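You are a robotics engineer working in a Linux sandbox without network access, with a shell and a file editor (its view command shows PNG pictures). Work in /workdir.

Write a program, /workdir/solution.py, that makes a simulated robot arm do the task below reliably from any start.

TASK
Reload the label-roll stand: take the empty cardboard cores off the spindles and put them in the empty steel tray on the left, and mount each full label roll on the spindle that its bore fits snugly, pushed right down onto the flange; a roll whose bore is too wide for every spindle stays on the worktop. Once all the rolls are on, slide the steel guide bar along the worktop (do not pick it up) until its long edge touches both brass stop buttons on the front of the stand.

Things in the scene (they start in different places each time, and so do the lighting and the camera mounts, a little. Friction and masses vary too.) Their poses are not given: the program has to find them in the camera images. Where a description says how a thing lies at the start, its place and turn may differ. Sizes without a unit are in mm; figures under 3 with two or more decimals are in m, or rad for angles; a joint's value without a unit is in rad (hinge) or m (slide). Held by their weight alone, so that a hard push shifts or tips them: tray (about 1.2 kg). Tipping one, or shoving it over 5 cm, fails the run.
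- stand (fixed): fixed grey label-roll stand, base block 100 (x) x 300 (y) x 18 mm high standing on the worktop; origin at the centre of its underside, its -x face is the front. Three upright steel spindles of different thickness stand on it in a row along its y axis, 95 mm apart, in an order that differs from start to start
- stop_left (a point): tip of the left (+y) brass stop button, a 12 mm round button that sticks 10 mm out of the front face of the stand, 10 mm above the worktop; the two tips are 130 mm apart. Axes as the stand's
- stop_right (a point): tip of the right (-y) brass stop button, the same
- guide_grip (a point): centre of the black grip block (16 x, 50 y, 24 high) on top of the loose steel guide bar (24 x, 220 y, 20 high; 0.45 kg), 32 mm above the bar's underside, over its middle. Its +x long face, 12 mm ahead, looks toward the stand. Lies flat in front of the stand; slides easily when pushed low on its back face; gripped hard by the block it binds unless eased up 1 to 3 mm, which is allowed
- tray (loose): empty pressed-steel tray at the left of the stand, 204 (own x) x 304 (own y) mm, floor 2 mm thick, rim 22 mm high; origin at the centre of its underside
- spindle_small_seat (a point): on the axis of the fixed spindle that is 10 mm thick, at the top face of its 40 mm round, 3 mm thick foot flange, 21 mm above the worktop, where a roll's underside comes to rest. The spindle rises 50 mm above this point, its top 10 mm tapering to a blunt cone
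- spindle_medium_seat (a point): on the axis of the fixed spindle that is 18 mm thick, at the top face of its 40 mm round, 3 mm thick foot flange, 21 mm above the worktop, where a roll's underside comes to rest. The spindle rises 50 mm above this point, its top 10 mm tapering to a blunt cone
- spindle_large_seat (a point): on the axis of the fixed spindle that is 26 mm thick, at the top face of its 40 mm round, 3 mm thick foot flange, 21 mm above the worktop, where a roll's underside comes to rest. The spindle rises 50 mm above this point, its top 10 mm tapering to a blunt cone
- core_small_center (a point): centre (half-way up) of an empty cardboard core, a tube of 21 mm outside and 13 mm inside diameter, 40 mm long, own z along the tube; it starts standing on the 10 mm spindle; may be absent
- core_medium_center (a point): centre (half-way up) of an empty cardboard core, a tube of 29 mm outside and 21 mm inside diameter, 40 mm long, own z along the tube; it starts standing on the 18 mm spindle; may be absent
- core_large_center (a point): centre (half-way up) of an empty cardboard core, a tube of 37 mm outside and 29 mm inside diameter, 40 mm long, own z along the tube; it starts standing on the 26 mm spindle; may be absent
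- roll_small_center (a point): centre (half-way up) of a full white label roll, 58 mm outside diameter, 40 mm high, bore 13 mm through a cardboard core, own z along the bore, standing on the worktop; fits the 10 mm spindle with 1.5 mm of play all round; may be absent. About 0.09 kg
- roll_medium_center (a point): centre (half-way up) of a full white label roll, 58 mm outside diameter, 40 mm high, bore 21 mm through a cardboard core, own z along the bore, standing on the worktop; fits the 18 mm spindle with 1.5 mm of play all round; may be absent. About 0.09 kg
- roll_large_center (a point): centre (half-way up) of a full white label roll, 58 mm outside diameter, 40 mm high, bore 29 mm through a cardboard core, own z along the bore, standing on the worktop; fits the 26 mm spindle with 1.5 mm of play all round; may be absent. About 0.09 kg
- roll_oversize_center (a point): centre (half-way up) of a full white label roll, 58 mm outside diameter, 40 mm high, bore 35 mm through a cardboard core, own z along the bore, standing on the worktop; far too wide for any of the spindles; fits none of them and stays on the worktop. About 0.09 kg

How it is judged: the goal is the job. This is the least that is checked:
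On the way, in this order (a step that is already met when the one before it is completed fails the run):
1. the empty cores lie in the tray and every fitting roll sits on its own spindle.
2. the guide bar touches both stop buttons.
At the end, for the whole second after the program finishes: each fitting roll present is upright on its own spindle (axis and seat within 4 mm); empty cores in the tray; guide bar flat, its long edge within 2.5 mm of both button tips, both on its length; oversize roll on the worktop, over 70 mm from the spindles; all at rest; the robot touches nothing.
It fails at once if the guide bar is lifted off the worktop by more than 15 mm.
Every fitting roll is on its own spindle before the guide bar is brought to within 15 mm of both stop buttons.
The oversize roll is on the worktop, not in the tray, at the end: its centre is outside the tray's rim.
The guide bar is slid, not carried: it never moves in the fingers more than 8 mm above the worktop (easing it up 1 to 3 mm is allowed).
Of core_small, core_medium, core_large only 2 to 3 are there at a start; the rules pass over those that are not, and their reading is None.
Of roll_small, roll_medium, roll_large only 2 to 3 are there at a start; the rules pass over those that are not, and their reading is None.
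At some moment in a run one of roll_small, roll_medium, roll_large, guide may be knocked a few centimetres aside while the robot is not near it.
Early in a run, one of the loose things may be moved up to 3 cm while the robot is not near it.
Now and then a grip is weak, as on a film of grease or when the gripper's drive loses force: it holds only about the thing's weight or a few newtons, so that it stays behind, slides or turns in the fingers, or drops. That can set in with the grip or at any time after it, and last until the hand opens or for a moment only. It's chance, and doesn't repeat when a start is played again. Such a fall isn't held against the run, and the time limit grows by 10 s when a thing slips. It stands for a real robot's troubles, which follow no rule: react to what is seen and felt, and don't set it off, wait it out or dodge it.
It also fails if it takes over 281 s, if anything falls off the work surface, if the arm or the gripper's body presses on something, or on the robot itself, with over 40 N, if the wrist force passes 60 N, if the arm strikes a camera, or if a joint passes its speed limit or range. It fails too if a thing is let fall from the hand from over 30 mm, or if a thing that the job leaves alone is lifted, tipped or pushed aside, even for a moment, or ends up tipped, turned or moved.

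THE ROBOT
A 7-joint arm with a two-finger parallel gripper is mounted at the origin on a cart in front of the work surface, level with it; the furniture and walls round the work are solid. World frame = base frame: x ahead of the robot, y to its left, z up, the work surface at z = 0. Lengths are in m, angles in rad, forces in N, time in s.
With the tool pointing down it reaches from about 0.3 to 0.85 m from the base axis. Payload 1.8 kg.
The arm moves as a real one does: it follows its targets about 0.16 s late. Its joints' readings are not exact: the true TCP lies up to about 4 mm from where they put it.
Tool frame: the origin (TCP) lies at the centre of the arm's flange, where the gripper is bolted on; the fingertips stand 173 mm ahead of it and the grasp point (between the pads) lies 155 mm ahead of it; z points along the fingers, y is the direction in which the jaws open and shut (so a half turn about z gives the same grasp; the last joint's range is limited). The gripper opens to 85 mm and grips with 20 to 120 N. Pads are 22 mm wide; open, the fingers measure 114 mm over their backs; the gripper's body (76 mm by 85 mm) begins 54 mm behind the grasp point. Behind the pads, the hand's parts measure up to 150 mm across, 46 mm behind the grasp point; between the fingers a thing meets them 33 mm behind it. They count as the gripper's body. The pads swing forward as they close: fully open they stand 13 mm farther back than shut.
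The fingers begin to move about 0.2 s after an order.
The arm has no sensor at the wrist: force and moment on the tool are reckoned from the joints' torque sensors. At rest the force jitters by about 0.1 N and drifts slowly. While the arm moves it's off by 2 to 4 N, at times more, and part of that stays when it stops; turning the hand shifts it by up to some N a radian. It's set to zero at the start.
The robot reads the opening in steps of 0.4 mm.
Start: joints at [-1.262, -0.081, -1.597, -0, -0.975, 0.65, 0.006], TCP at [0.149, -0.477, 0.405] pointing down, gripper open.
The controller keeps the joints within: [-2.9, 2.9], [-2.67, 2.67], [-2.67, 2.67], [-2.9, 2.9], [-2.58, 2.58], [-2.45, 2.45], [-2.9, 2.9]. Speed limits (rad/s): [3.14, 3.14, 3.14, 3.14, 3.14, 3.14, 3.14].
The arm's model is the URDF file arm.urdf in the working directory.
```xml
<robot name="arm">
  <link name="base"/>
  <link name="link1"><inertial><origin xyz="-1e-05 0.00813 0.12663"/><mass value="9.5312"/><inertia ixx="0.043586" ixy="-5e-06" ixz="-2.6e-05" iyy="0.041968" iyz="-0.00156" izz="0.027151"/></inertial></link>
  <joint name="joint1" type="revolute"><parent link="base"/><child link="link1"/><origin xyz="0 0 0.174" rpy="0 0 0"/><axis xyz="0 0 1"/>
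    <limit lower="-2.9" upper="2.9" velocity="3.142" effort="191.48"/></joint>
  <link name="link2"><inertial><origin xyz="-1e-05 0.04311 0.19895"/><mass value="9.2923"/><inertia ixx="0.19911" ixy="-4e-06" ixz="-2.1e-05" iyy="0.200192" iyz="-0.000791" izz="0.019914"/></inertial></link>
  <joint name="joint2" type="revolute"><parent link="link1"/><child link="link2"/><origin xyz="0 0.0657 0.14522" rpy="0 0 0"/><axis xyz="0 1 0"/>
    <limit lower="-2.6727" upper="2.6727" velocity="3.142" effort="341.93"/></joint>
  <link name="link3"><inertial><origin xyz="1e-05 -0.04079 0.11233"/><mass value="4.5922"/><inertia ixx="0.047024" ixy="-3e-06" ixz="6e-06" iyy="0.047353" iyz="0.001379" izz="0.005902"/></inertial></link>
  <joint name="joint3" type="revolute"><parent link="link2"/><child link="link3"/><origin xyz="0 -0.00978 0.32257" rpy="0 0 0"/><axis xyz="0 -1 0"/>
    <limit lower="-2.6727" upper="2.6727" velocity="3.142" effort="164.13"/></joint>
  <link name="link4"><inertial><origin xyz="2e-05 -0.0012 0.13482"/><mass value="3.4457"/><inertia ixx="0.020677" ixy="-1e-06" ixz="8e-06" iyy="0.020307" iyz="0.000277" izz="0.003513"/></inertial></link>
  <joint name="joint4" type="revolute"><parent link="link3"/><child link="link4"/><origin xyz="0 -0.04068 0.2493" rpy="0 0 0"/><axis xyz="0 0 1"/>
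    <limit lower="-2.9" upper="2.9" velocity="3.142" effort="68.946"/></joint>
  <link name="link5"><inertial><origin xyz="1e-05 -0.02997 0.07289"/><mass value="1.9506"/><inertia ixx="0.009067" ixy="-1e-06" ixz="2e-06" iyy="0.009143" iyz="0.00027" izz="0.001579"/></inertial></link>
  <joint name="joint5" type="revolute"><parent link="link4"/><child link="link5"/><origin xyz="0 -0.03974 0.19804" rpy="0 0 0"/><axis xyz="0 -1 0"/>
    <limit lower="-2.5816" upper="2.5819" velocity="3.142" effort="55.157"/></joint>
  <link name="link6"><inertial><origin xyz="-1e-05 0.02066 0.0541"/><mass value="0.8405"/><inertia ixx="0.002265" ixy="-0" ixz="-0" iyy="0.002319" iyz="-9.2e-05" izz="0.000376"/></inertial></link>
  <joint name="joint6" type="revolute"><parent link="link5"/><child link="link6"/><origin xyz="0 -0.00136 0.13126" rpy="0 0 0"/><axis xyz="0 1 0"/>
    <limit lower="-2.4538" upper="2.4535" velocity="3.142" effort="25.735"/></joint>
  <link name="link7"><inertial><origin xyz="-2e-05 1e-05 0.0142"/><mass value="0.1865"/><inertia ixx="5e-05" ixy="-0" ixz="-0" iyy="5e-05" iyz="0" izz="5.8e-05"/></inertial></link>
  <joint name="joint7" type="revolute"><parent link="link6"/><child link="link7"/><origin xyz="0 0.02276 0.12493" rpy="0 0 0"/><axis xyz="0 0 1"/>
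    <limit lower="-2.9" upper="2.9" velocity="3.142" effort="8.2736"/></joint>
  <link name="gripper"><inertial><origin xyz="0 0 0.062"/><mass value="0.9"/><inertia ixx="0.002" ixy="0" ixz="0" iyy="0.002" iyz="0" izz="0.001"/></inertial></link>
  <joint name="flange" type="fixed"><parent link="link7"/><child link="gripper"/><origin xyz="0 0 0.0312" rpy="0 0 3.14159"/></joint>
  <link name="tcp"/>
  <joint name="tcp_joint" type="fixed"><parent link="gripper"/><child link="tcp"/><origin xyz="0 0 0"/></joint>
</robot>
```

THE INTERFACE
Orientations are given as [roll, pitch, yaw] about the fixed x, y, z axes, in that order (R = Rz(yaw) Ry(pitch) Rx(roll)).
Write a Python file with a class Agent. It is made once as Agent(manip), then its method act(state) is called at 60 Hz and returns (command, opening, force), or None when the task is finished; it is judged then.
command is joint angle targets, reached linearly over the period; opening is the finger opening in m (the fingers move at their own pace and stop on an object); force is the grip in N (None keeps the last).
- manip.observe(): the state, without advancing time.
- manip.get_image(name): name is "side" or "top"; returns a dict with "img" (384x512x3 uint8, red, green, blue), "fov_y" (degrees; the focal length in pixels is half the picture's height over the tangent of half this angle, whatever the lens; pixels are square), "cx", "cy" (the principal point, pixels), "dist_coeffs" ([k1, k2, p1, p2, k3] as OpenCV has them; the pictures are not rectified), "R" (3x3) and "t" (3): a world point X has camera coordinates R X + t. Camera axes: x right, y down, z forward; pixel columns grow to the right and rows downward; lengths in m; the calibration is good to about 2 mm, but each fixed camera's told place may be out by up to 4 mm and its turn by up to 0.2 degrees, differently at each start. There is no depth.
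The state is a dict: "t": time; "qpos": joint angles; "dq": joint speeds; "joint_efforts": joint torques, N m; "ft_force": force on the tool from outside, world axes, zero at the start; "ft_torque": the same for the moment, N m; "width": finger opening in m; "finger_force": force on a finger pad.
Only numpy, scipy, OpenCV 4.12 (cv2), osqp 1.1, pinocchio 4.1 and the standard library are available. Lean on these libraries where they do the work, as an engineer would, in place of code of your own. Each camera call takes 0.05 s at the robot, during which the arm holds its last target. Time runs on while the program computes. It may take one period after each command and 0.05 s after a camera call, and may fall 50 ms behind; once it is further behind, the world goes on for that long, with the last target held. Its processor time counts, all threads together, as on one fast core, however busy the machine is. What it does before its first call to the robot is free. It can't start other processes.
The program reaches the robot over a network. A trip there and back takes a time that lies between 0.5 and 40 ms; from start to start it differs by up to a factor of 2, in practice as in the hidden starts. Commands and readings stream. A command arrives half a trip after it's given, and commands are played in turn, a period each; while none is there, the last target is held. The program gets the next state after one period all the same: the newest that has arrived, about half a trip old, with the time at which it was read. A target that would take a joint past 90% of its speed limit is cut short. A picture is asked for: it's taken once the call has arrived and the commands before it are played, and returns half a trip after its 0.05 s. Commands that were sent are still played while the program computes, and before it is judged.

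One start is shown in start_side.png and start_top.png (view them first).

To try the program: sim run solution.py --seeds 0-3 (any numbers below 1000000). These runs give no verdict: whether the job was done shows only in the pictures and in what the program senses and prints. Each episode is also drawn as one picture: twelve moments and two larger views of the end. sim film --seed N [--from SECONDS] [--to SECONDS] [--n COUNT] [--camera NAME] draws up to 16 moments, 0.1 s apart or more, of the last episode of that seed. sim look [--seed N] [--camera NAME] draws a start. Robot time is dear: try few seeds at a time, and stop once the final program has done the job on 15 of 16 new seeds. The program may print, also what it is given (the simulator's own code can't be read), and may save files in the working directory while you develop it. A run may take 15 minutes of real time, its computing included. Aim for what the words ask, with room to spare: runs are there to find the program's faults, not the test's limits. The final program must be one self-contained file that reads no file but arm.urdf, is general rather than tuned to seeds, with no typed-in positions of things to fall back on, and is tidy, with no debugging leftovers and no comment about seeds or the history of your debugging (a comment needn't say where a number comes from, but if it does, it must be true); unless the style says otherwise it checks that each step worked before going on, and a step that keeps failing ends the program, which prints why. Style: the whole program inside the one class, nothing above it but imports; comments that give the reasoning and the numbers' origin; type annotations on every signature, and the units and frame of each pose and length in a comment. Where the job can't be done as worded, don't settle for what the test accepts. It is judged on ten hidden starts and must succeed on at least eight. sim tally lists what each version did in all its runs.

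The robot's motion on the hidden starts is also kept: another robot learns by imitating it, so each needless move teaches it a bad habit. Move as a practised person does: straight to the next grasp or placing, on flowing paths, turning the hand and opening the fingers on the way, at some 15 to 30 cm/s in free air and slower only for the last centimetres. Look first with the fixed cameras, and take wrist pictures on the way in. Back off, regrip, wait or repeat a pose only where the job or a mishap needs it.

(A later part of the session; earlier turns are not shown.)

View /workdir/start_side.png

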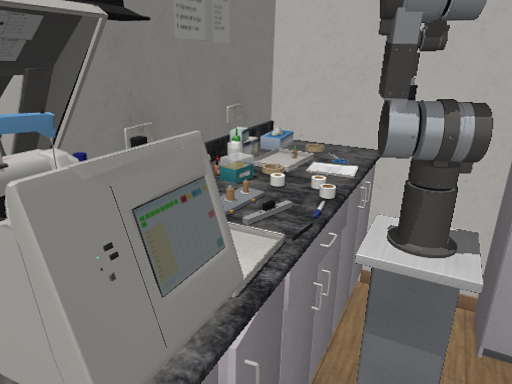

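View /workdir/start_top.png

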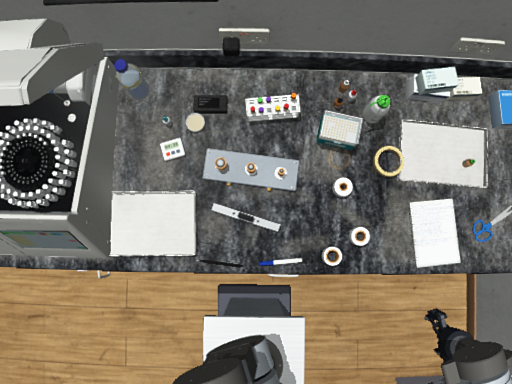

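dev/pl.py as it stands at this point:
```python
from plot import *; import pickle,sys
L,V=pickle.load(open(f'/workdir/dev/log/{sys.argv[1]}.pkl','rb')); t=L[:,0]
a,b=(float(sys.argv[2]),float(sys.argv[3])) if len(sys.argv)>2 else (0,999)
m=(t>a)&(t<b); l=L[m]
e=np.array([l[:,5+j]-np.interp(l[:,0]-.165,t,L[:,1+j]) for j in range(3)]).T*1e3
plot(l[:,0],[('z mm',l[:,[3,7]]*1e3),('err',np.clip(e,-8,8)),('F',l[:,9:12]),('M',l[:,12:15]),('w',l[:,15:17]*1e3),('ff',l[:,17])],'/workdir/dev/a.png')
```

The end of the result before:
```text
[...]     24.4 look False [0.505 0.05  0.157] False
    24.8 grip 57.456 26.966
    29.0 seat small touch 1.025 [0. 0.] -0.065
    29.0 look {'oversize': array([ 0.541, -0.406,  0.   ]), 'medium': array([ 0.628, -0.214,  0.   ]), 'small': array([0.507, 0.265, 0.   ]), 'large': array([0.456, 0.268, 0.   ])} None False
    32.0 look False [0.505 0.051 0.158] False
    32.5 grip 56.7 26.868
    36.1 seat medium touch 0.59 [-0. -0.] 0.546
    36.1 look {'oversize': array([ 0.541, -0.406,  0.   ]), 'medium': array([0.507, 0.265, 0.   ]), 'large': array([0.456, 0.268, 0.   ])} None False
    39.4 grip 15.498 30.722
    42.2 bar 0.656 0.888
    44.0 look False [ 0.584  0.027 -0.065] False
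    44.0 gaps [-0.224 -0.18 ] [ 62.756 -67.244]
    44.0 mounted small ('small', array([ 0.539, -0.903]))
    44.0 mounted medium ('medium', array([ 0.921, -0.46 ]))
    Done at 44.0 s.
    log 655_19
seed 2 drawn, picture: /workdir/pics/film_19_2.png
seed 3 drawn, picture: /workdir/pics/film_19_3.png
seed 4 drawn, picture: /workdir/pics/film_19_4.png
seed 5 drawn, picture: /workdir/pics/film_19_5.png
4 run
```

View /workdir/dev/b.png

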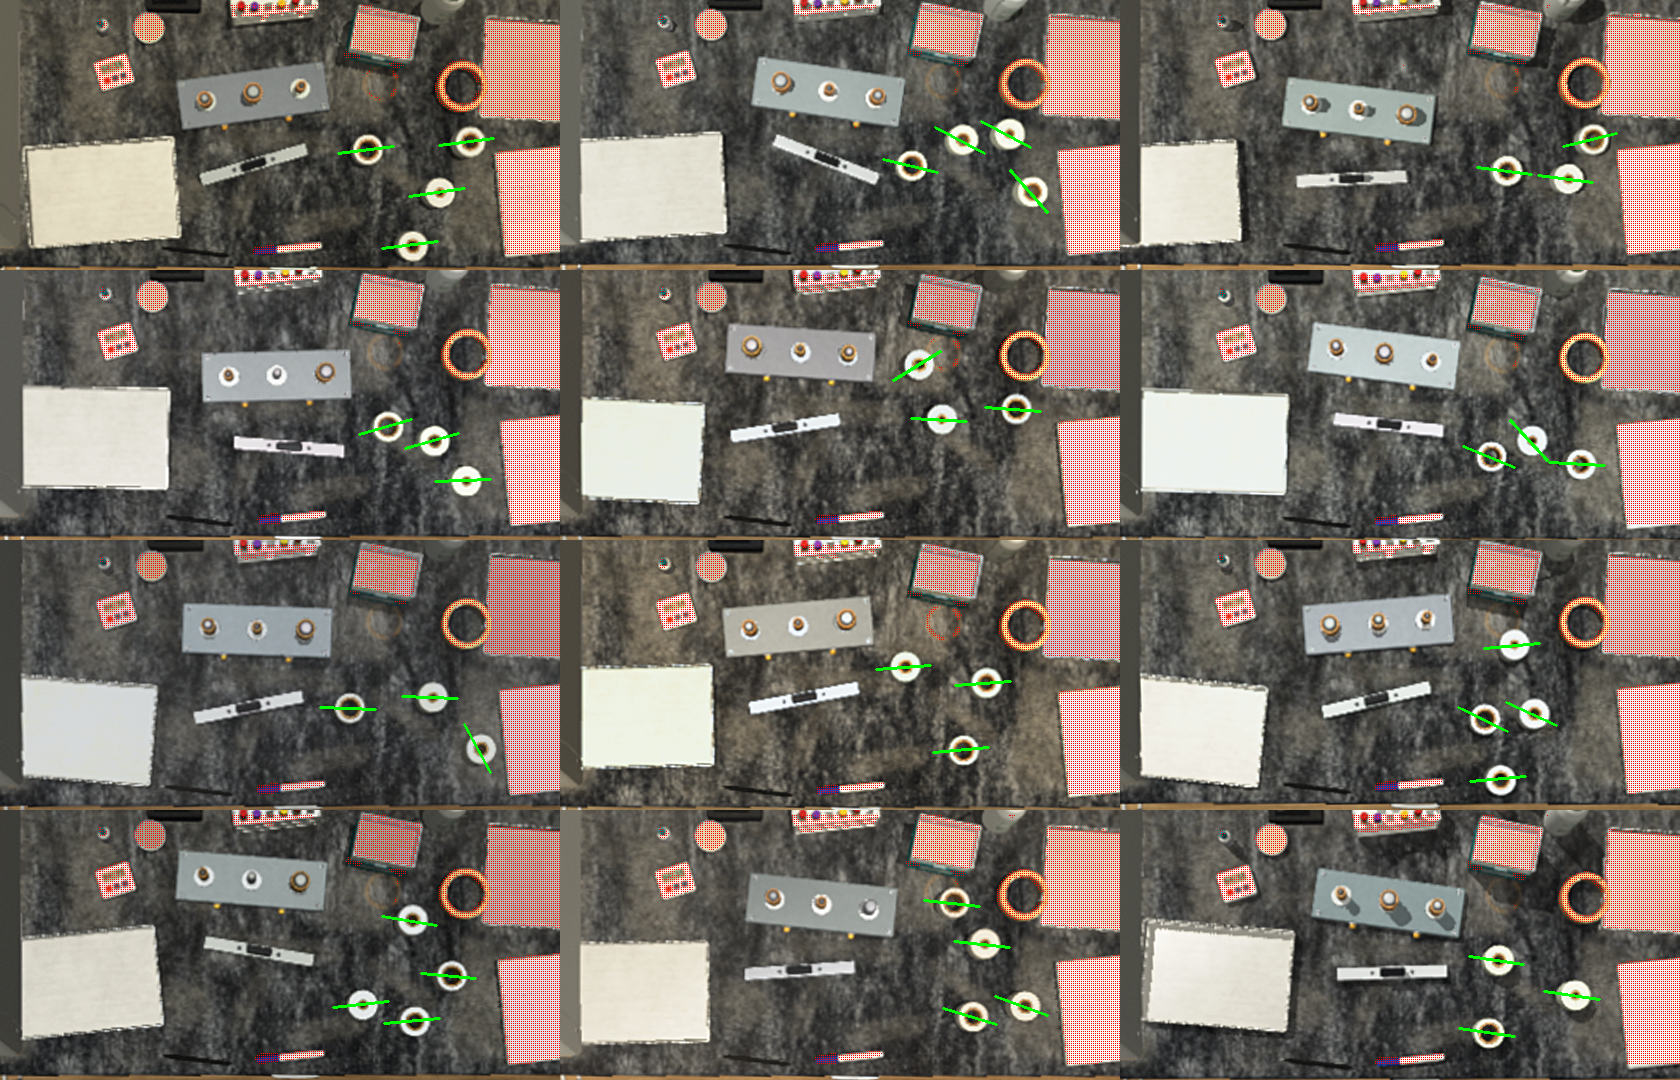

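```bash
cd /workdir/dev; python3 pl.py 649_-26 0 21; cp a.png b.png; python3 pl.py 649_-26 30 46
```

View /workdir/dev/b.png

View /workdir/dev/a.png

View /workdir/pics/film_19_2.png

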